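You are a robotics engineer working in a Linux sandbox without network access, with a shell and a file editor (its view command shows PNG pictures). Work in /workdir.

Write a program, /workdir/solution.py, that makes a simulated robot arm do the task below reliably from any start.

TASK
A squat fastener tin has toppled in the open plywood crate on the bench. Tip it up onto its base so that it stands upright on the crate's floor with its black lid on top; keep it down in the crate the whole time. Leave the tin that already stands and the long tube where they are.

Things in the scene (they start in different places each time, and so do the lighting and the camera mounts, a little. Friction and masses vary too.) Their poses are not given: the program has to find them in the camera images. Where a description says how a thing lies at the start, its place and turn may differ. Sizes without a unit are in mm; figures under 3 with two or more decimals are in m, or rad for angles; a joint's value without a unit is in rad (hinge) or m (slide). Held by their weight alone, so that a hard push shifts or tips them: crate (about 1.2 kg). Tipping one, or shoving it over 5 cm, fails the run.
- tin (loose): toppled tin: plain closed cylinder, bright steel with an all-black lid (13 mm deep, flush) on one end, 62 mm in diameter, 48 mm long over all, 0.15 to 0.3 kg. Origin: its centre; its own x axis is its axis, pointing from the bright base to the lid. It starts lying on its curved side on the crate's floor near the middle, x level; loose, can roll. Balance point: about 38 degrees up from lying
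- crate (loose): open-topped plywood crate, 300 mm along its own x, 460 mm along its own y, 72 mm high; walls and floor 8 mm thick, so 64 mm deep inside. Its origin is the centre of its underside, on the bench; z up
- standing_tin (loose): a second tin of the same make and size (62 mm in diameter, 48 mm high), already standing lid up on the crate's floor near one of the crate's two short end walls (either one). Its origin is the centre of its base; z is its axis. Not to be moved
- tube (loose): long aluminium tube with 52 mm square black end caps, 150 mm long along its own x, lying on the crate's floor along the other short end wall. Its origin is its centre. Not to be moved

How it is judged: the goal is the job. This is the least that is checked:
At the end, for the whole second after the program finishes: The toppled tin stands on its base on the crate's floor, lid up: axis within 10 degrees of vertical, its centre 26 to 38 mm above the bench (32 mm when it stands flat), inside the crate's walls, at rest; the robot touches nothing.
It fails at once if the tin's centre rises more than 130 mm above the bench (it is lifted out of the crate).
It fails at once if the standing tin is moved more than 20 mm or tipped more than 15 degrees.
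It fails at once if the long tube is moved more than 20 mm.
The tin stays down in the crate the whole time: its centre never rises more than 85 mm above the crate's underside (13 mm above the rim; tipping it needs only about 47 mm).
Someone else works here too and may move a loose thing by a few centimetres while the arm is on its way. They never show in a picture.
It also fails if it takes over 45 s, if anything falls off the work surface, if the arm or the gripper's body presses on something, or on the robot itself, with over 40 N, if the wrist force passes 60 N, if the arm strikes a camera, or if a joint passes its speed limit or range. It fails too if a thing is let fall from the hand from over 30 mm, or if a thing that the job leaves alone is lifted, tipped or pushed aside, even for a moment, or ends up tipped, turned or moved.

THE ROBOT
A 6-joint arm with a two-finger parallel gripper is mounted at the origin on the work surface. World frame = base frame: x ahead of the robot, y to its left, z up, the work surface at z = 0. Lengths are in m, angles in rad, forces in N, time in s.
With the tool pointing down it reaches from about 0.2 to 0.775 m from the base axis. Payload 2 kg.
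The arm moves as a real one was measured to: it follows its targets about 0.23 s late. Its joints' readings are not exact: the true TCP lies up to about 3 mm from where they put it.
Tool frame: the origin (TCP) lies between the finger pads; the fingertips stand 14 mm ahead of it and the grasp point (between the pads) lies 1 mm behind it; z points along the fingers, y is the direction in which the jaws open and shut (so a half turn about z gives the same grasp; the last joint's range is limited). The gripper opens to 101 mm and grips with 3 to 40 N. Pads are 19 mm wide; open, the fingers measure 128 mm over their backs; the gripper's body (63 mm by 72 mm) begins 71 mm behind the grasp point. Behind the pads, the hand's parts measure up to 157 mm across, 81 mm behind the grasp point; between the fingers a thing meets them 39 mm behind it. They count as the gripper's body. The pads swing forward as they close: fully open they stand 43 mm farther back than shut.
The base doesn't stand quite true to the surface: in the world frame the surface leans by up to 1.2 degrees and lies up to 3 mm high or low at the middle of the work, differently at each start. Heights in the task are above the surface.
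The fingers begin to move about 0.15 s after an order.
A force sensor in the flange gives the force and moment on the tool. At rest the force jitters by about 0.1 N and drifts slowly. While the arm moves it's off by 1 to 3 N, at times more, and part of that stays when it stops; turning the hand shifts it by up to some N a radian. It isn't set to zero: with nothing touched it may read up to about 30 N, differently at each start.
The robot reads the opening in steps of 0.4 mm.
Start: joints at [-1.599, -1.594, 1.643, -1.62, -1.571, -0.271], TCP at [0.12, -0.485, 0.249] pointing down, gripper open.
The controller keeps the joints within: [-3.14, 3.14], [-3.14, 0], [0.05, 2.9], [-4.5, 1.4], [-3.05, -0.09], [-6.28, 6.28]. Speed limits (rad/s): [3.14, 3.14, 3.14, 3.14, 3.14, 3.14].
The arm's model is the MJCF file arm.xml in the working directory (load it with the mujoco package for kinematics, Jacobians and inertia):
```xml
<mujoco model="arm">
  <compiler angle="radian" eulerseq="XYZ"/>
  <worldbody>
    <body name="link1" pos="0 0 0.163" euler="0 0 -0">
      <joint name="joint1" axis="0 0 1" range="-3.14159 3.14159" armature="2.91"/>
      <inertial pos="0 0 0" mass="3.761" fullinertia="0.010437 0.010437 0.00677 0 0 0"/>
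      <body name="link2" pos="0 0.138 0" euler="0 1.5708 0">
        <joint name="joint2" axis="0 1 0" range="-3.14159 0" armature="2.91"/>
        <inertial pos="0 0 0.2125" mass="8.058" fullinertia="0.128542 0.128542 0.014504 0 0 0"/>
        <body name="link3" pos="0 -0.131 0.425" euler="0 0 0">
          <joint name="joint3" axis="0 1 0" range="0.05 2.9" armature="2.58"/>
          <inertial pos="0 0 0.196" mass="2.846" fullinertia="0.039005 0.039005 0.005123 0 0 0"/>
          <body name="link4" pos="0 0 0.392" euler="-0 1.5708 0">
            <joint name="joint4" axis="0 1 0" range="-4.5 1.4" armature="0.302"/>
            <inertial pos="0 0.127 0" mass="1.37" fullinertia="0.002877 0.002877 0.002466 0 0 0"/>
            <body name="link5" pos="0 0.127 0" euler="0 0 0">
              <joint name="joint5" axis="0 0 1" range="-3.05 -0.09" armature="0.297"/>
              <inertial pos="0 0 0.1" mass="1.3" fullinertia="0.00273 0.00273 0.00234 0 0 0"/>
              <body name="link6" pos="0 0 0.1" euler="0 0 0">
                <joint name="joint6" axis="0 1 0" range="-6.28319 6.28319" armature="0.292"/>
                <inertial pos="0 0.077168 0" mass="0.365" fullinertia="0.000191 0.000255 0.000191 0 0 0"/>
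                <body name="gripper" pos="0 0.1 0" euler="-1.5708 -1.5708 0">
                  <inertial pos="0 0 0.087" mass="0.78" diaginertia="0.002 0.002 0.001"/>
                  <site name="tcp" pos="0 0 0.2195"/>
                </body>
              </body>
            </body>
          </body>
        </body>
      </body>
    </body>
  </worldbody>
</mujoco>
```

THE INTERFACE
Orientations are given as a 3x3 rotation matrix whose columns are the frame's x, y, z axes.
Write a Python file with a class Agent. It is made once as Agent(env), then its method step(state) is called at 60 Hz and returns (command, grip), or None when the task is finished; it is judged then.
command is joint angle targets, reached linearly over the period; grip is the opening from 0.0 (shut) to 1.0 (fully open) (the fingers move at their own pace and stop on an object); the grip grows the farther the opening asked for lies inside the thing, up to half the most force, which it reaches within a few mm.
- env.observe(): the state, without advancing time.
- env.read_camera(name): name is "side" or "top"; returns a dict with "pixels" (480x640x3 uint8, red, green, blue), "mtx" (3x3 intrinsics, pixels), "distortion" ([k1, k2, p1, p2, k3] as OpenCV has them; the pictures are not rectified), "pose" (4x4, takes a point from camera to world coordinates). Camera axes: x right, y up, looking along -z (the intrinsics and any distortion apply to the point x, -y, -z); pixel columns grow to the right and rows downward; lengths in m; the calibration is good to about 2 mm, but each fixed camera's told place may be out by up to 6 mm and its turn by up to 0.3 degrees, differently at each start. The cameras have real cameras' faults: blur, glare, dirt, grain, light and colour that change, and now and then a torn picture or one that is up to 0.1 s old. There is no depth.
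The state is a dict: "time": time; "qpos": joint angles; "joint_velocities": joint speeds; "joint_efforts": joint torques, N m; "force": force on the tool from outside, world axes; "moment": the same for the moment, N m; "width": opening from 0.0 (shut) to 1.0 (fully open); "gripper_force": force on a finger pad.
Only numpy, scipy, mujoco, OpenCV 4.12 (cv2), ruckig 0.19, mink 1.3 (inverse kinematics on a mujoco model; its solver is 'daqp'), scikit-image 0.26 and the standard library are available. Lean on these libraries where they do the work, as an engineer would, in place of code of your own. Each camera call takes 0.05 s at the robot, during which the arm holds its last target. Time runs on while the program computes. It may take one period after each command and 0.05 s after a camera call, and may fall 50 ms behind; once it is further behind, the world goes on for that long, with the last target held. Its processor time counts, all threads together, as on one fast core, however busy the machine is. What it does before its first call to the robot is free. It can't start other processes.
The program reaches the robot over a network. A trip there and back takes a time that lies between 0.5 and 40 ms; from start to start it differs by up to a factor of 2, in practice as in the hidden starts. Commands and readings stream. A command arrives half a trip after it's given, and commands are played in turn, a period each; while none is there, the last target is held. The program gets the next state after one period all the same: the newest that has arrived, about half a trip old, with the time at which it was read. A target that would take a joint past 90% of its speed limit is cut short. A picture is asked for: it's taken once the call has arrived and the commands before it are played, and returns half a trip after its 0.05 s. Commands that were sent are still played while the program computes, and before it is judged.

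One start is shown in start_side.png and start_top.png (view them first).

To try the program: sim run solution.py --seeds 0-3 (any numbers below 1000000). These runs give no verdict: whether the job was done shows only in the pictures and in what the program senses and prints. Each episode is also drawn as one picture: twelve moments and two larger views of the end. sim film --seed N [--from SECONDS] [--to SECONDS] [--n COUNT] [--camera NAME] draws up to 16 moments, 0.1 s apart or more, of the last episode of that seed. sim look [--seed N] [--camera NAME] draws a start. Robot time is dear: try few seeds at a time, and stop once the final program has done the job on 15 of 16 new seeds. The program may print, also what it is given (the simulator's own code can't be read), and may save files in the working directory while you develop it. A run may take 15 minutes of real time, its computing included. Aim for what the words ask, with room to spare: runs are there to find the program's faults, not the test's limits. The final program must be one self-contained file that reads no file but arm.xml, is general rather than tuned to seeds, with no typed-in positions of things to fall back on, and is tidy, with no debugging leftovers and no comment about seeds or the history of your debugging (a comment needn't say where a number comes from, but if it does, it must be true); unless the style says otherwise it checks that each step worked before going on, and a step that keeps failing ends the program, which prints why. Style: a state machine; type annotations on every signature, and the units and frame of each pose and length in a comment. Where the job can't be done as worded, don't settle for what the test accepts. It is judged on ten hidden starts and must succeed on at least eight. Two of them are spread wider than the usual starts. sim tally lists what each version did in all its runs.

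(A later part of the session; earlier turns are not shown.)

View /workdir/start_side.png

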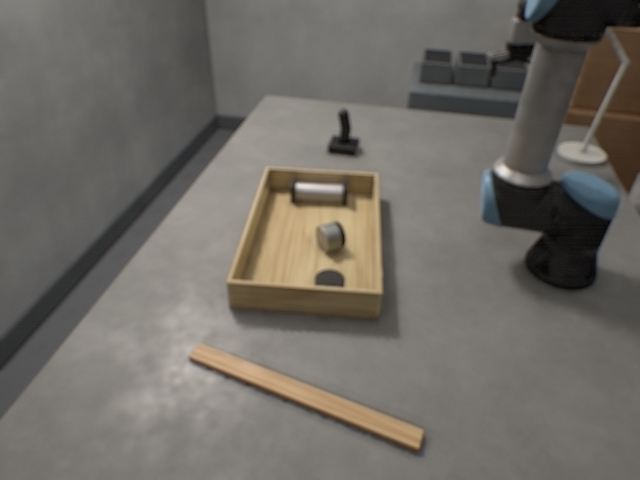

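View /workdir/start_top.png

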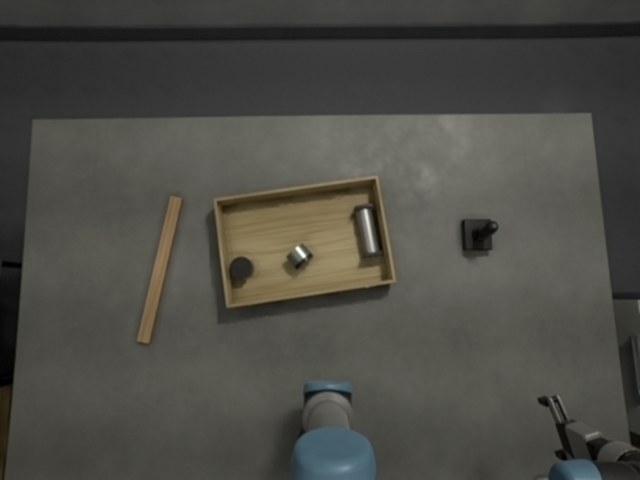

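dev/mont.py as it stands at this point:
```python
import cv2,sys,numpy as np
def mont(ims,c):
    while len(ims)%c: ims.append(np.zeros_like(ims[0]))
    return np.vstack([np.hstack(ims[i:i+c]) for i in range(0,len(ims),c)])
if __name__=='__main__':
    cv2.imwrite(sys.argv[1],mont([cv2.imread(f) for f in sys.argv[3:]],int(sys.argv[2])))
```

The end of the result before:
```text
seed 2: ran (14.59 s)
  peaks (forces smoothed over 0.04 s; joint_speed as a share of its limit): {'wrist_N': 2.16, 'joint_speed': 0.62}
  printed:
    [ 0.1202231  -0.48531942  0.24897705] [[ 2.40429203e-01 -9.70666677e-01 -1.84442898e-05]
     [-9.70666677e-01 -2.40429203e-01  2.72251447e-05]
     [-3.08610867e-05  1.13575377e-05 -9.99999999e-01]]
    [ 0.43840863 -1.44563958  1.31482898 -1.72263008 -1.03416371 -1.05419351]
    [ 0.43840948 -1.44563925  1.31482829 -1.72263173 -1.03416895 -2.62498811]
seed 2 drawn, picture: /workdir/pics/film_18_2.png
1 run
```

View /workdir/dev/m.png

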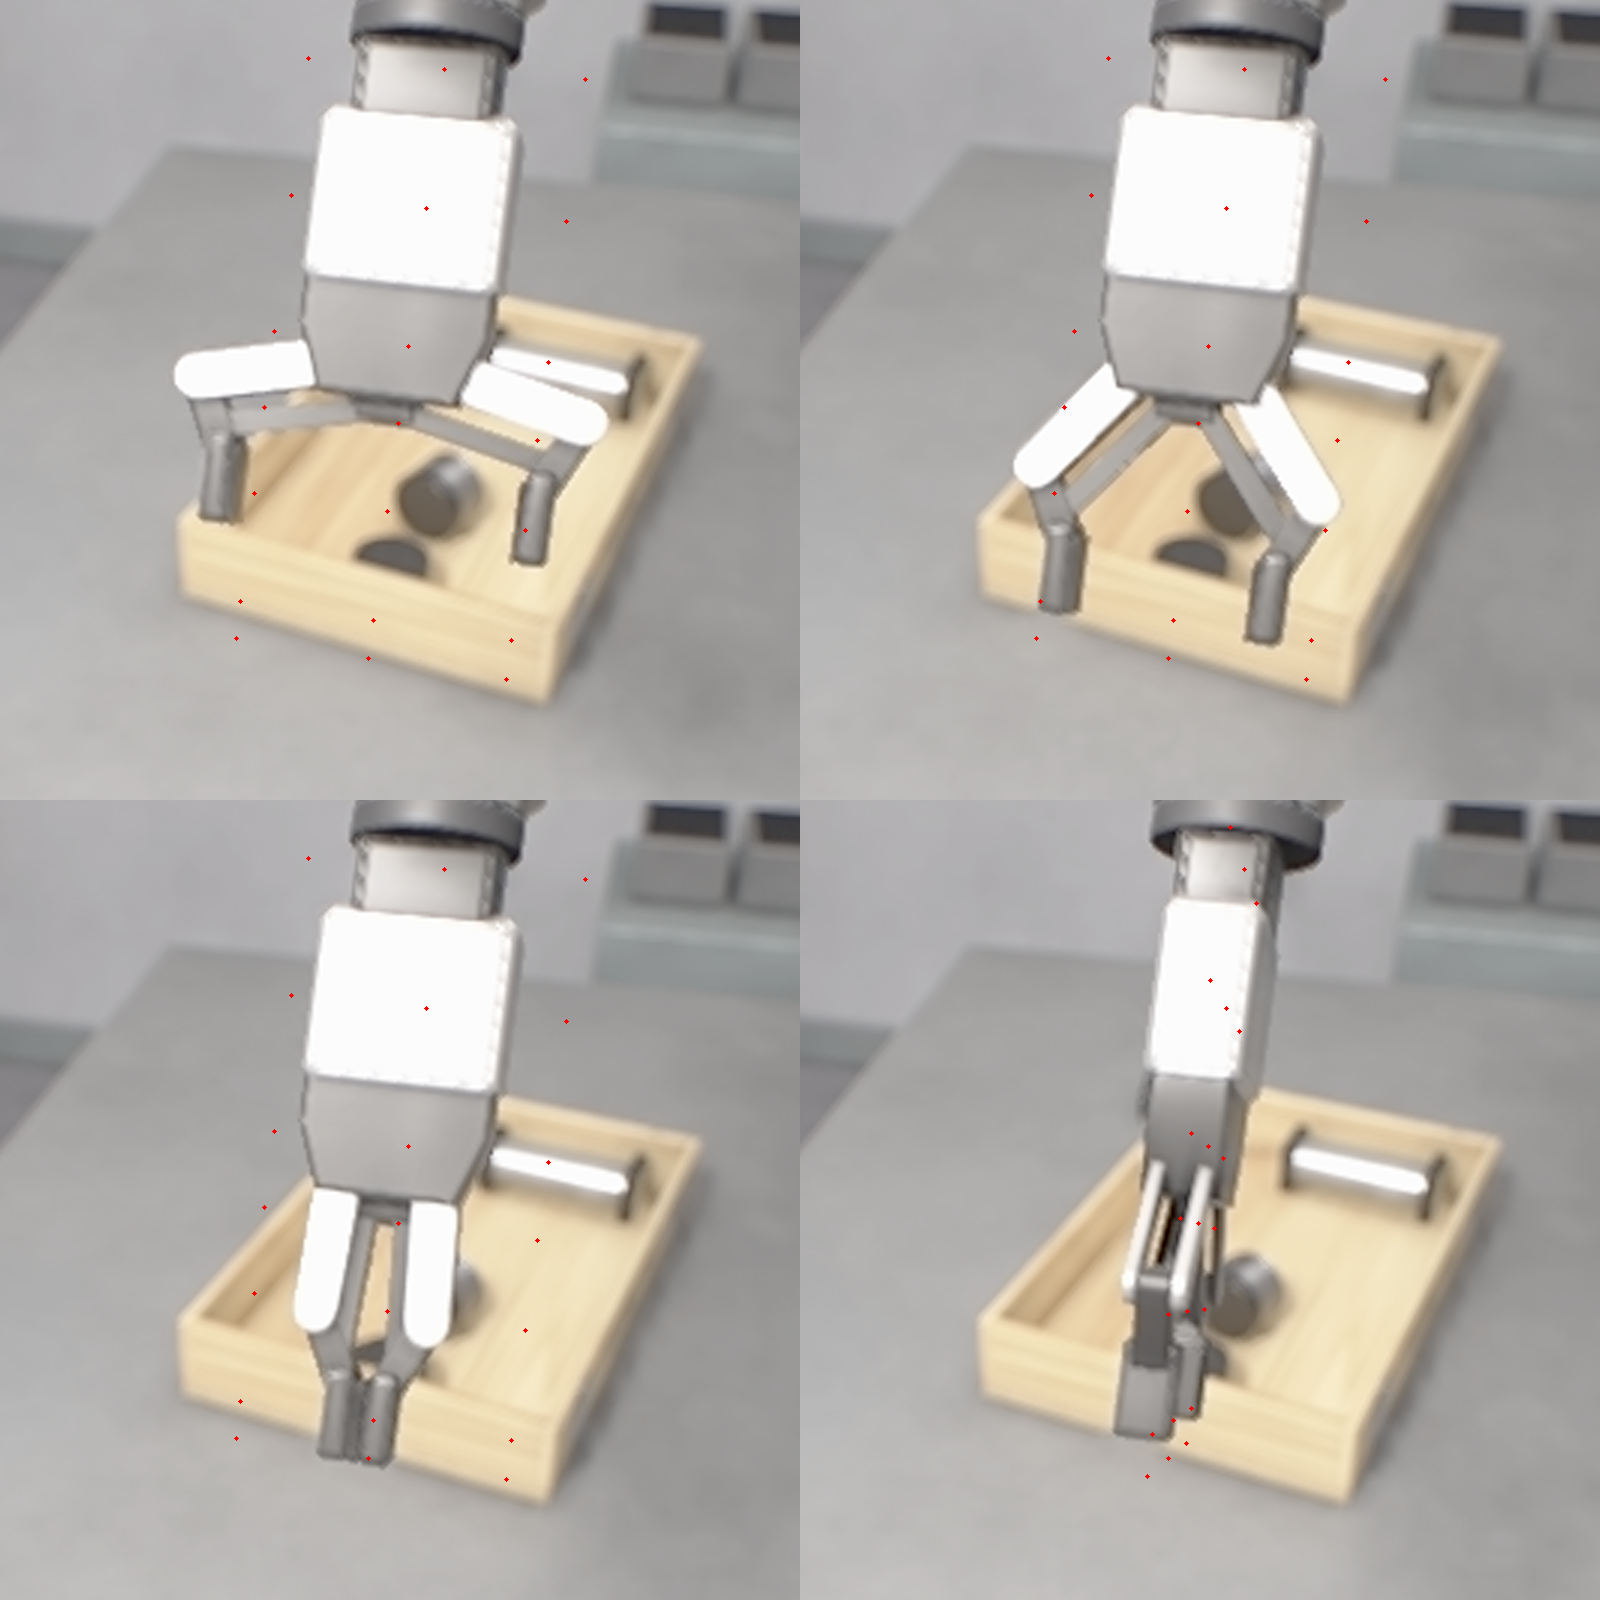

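```bash
cd /workdir; cat > dev/data.py <<E
import pickle,os
ids={0:'79e25c',1:'a02e6e',2:'28ed9a'}
for l in open('/workdir/dev/ids.txt'):
    w=l.split(); ids[int(w[1][:-1])]=w[-1]
def load(s): return pickle.load(open(f'/workdir/data/raw_{ids[s]}.pkl','rb'))
E
cat > dev/v1.py <<E
import sys; sys.path.insert(0,'dev')
from data import *; from mont import mont; import cv2,numpy as np
for cam in ['top','side']:
  ims=[];ch=[]
  for s in range(16):
    fr=load(s); im=np.median([f['pixels'] for f in fr[cam]],0).astype(np.float32)
    c=im[130:370,140:480] if cam=='top' else im[130:400,170:480]
    ims.append(cv2.resize(c[:,:,::-1],None,fx=1.5,fy=1.5,interpolation=cv2.INTER_CUBIC))
    L=np.log(cv2.GaussianBlur(c,(0,0),.7)+8); y=(L[...,0]+L[...,1])/2-L[...,2]; y-=np.median(y)
    ch.append(cv2.resize(np.clip(60+y*350,0,255),None,fx=1.5,fy=1.5))
  cv2.imwrite(f'dev/{cam}.png',mont(ims,4));cv2.imwrite(f'dev/{cam}c.png',mont(ch,4))
E
python dev/v1.py
```

View /workdir/dev/top.png

View /workdir/dev/topc.png

View /workdir/dev/side.png

View /workdir/dev/sidec.png

```text
[ WARN:0@0.535] global loadsave.cpp:1063 imwrite_ Unsupported depth image for selected encoder is fallbacked to CV_8U.
```

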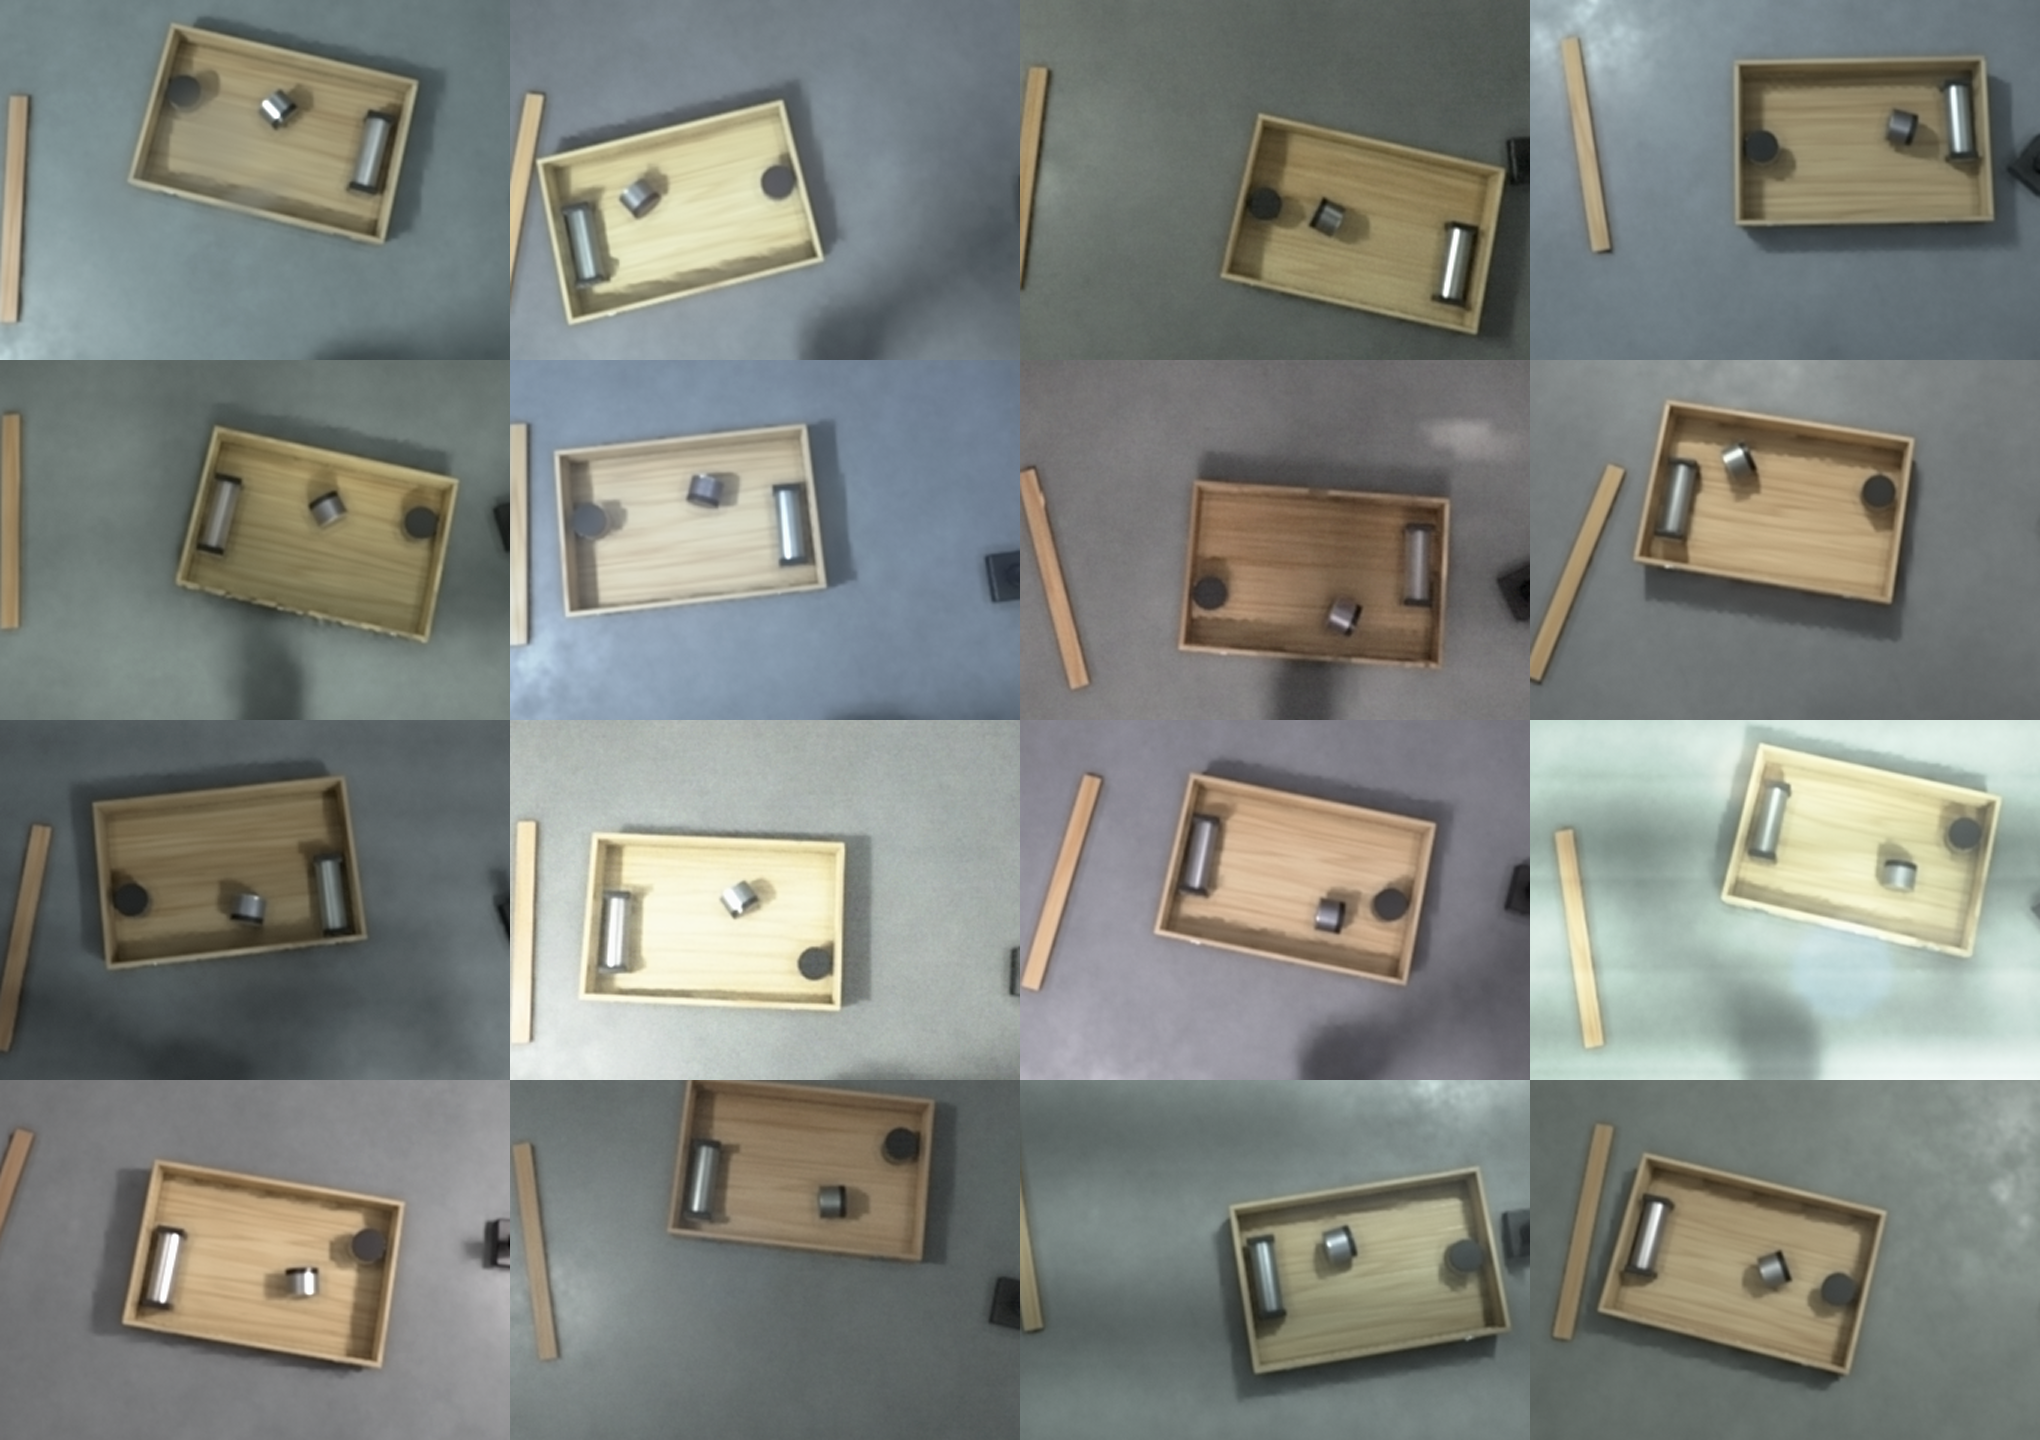

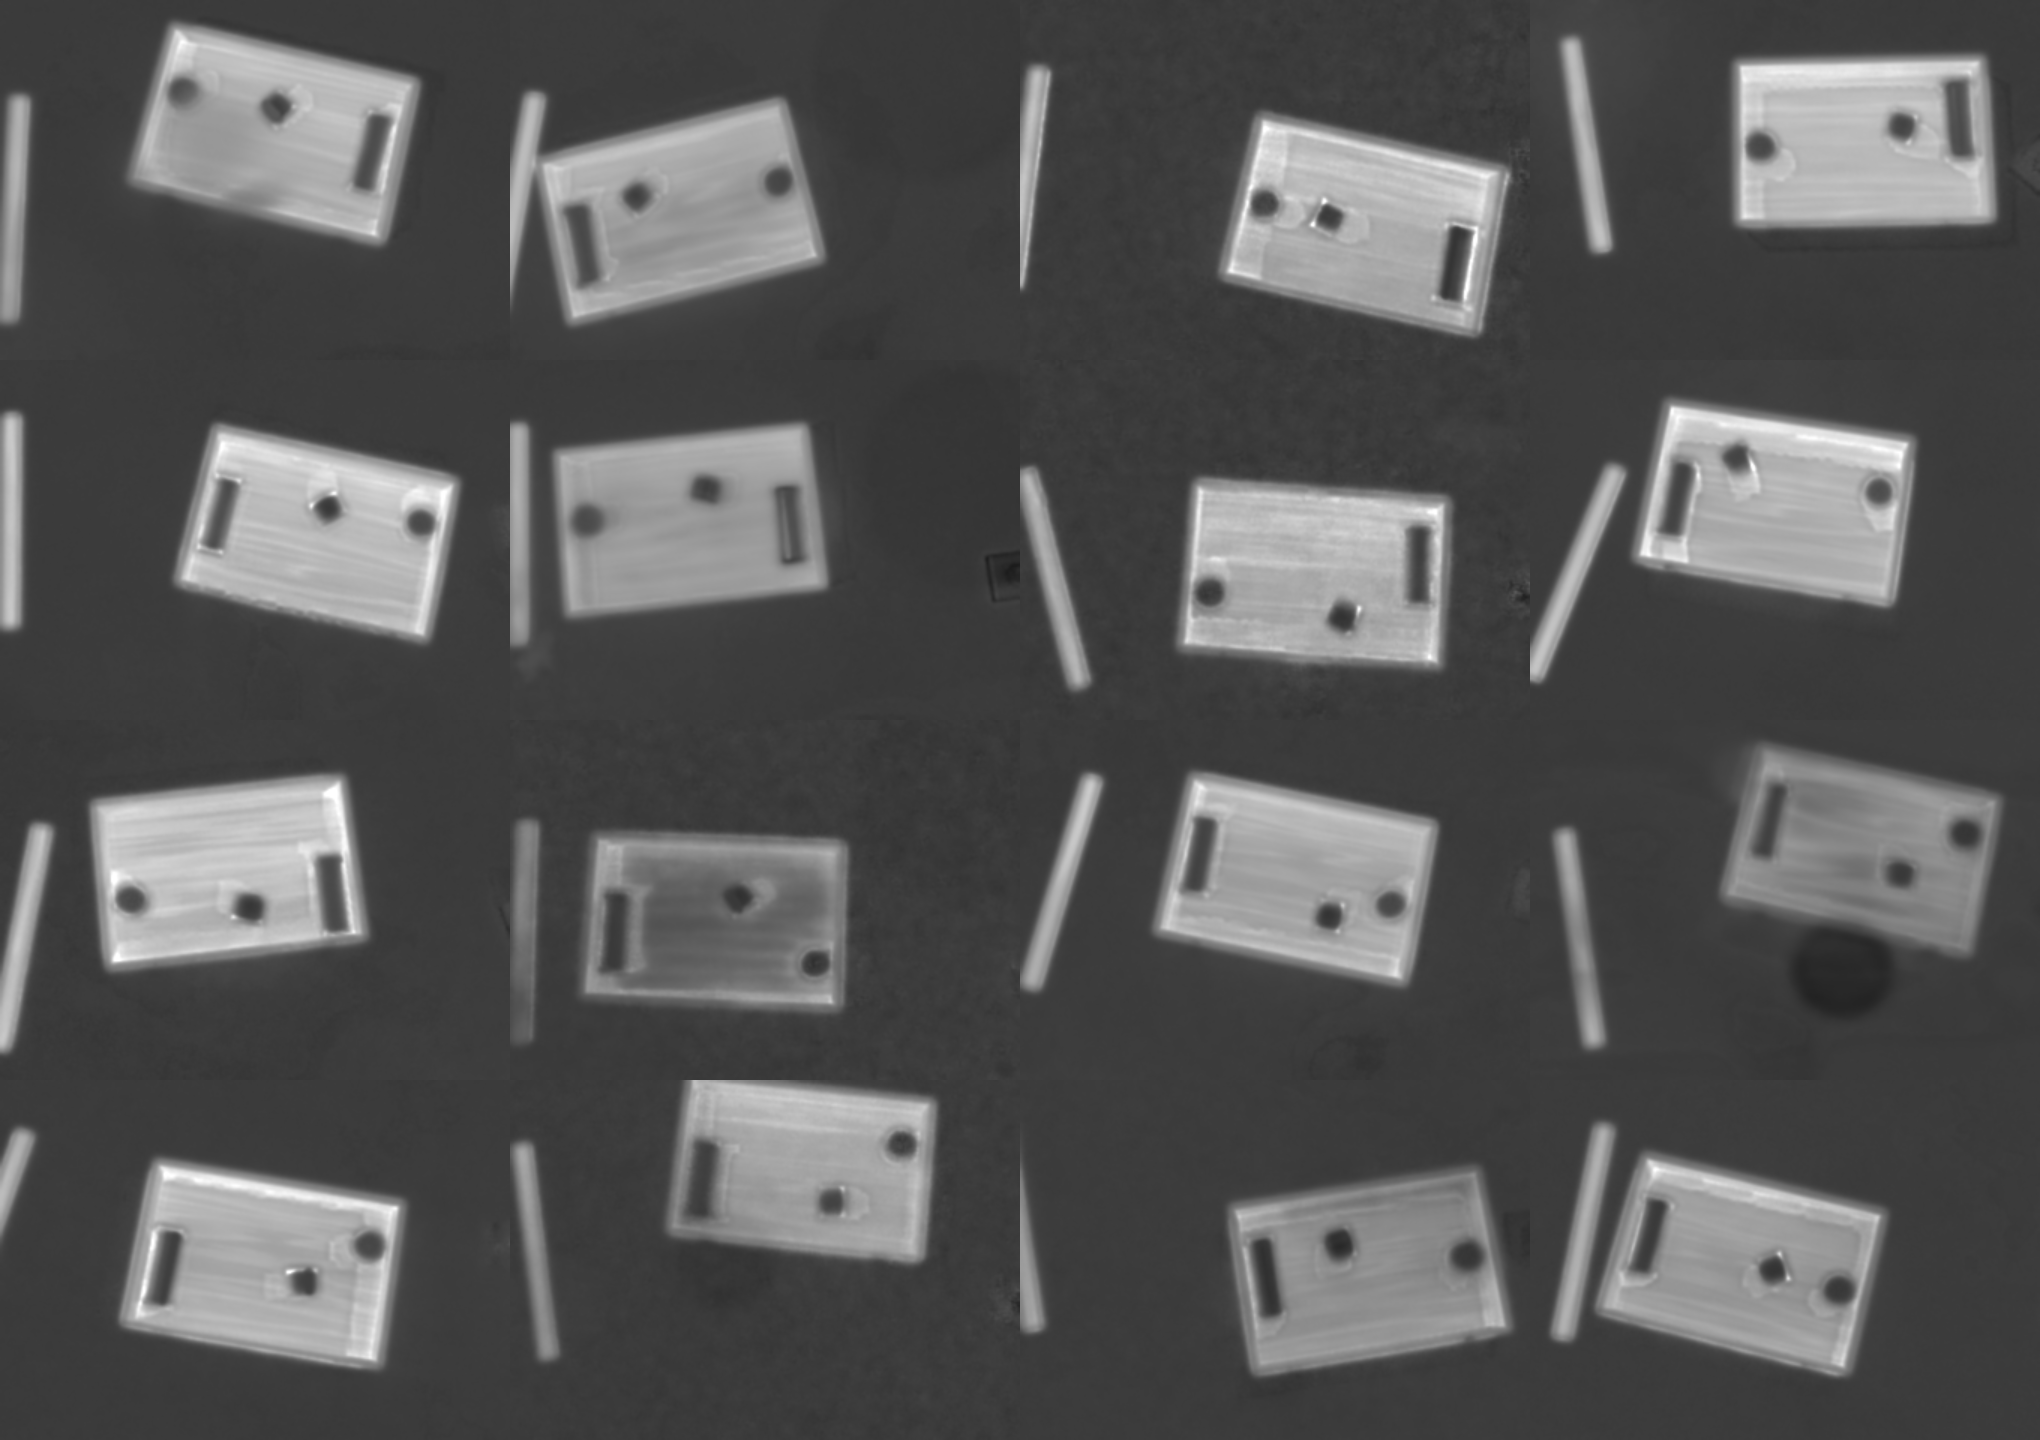

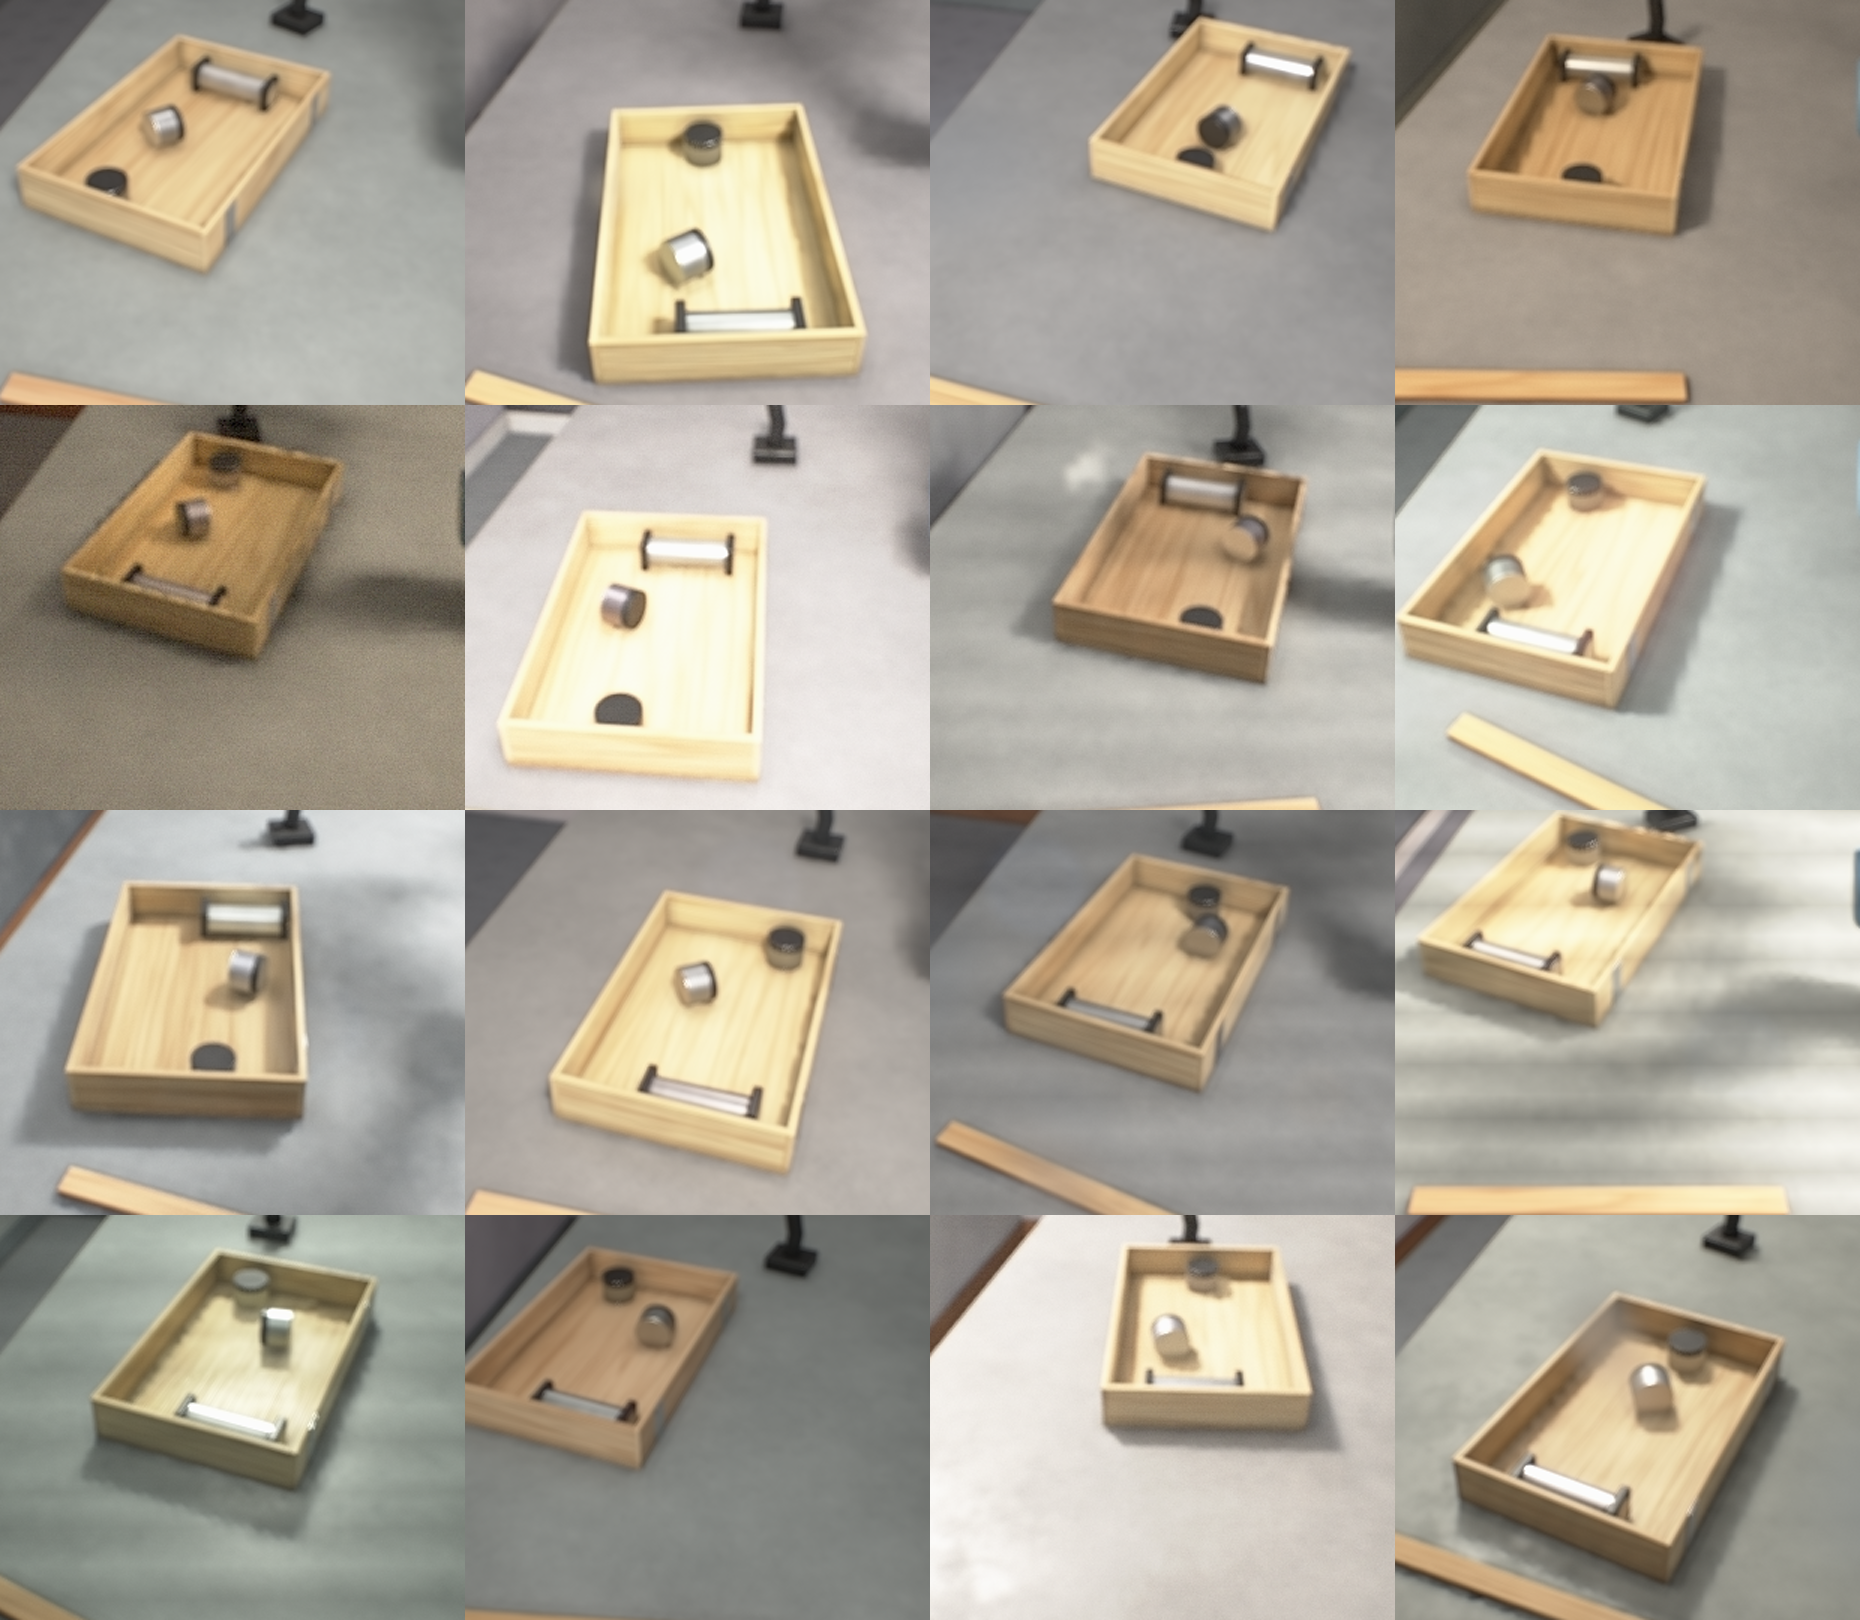

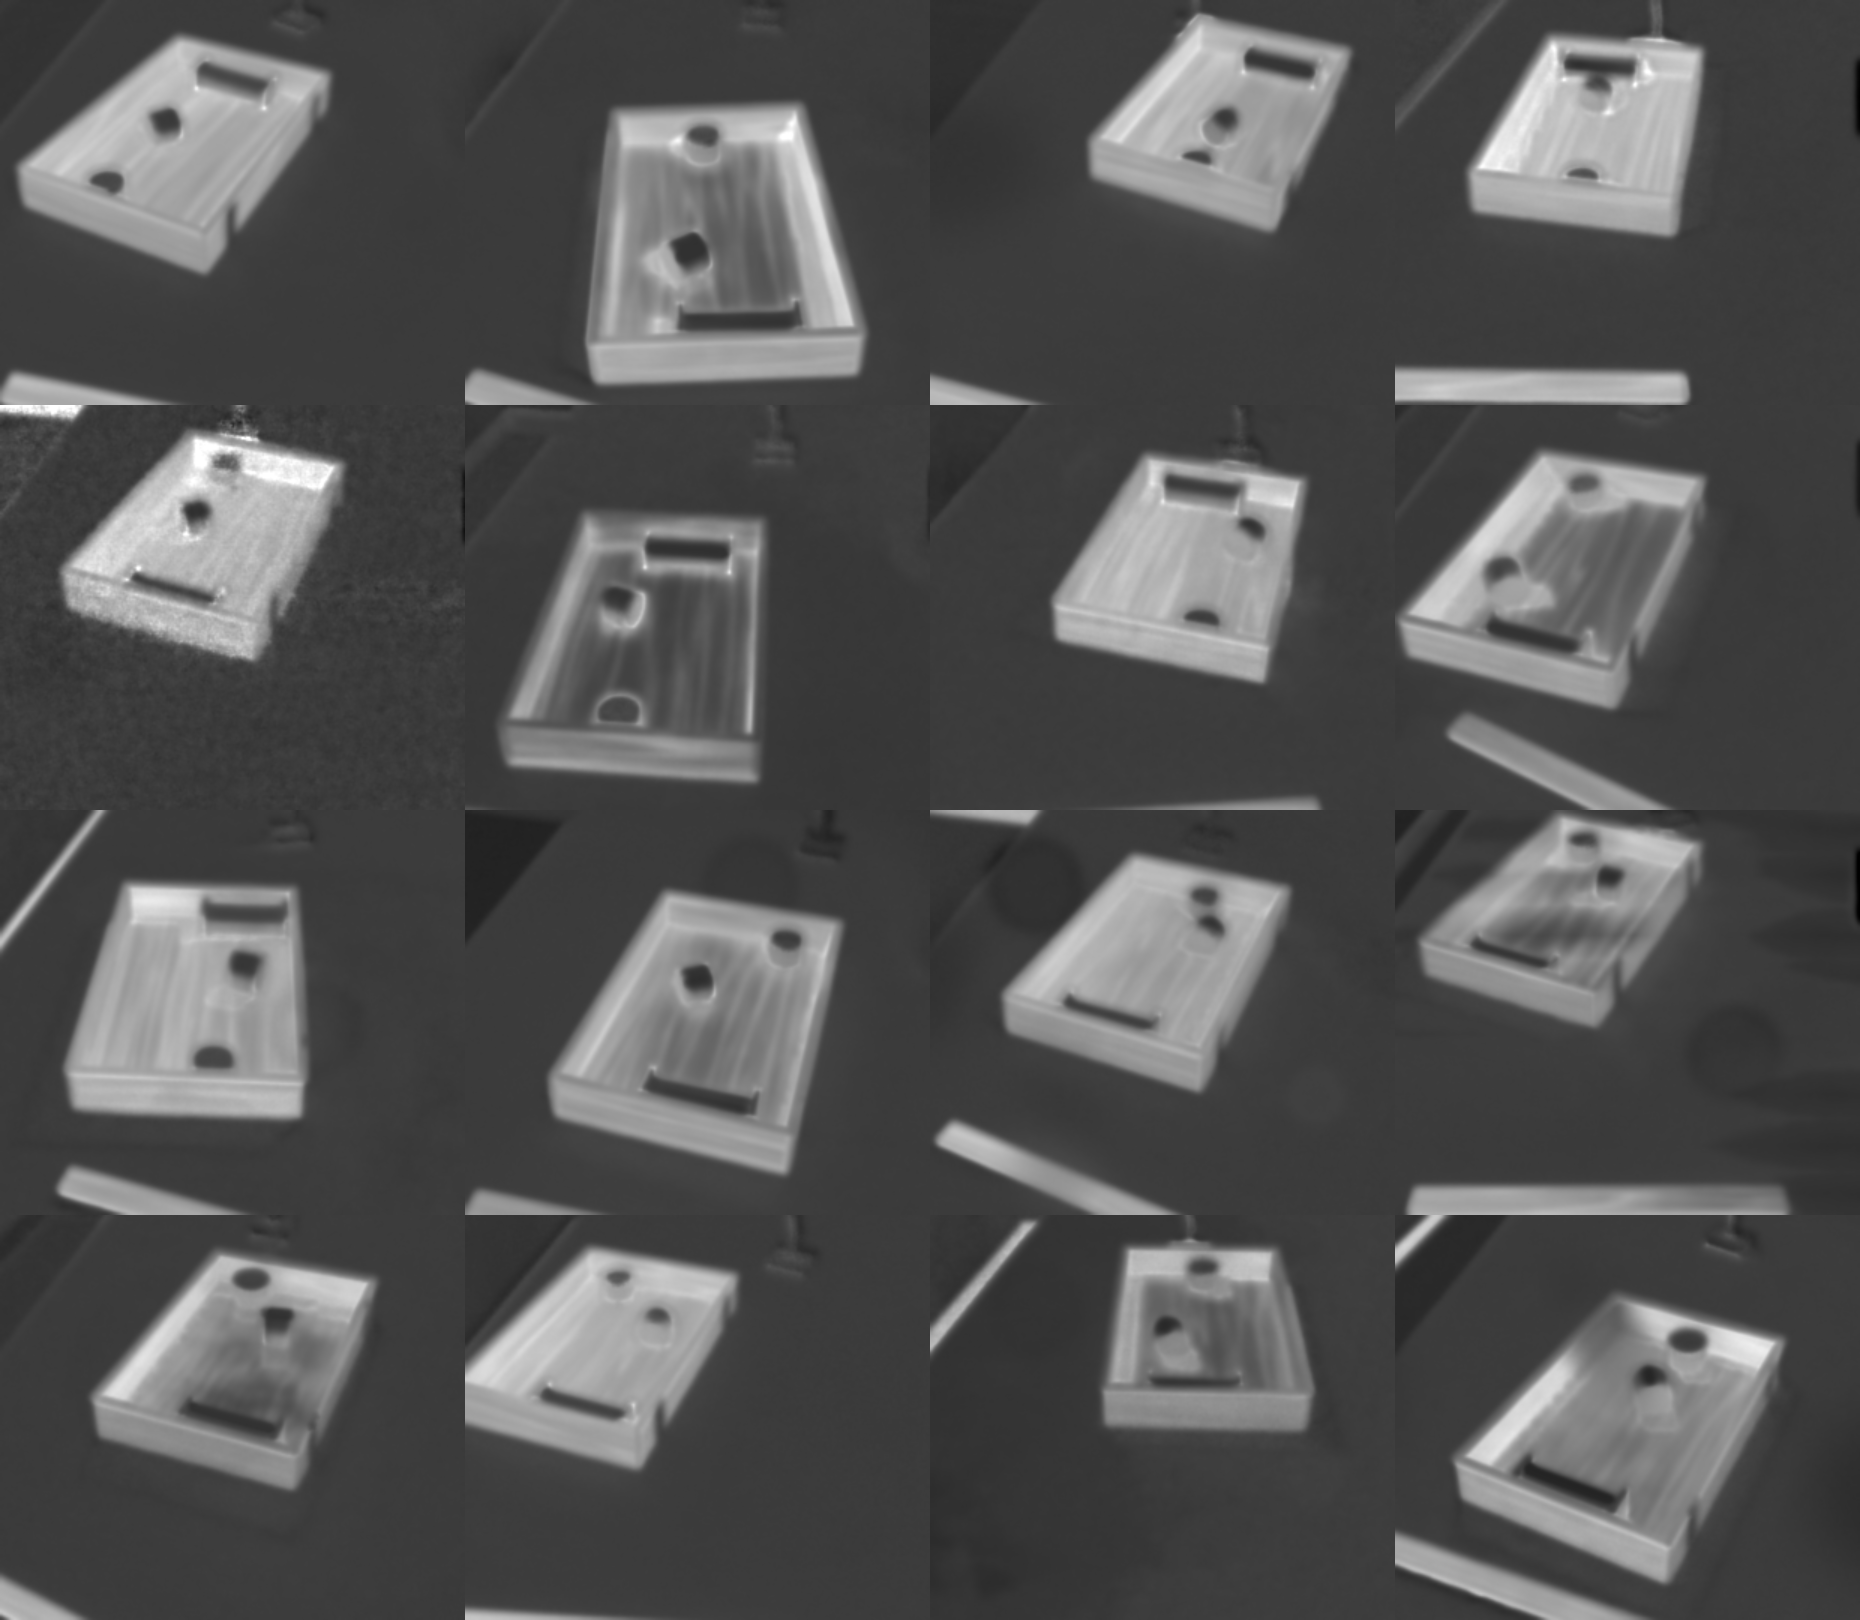

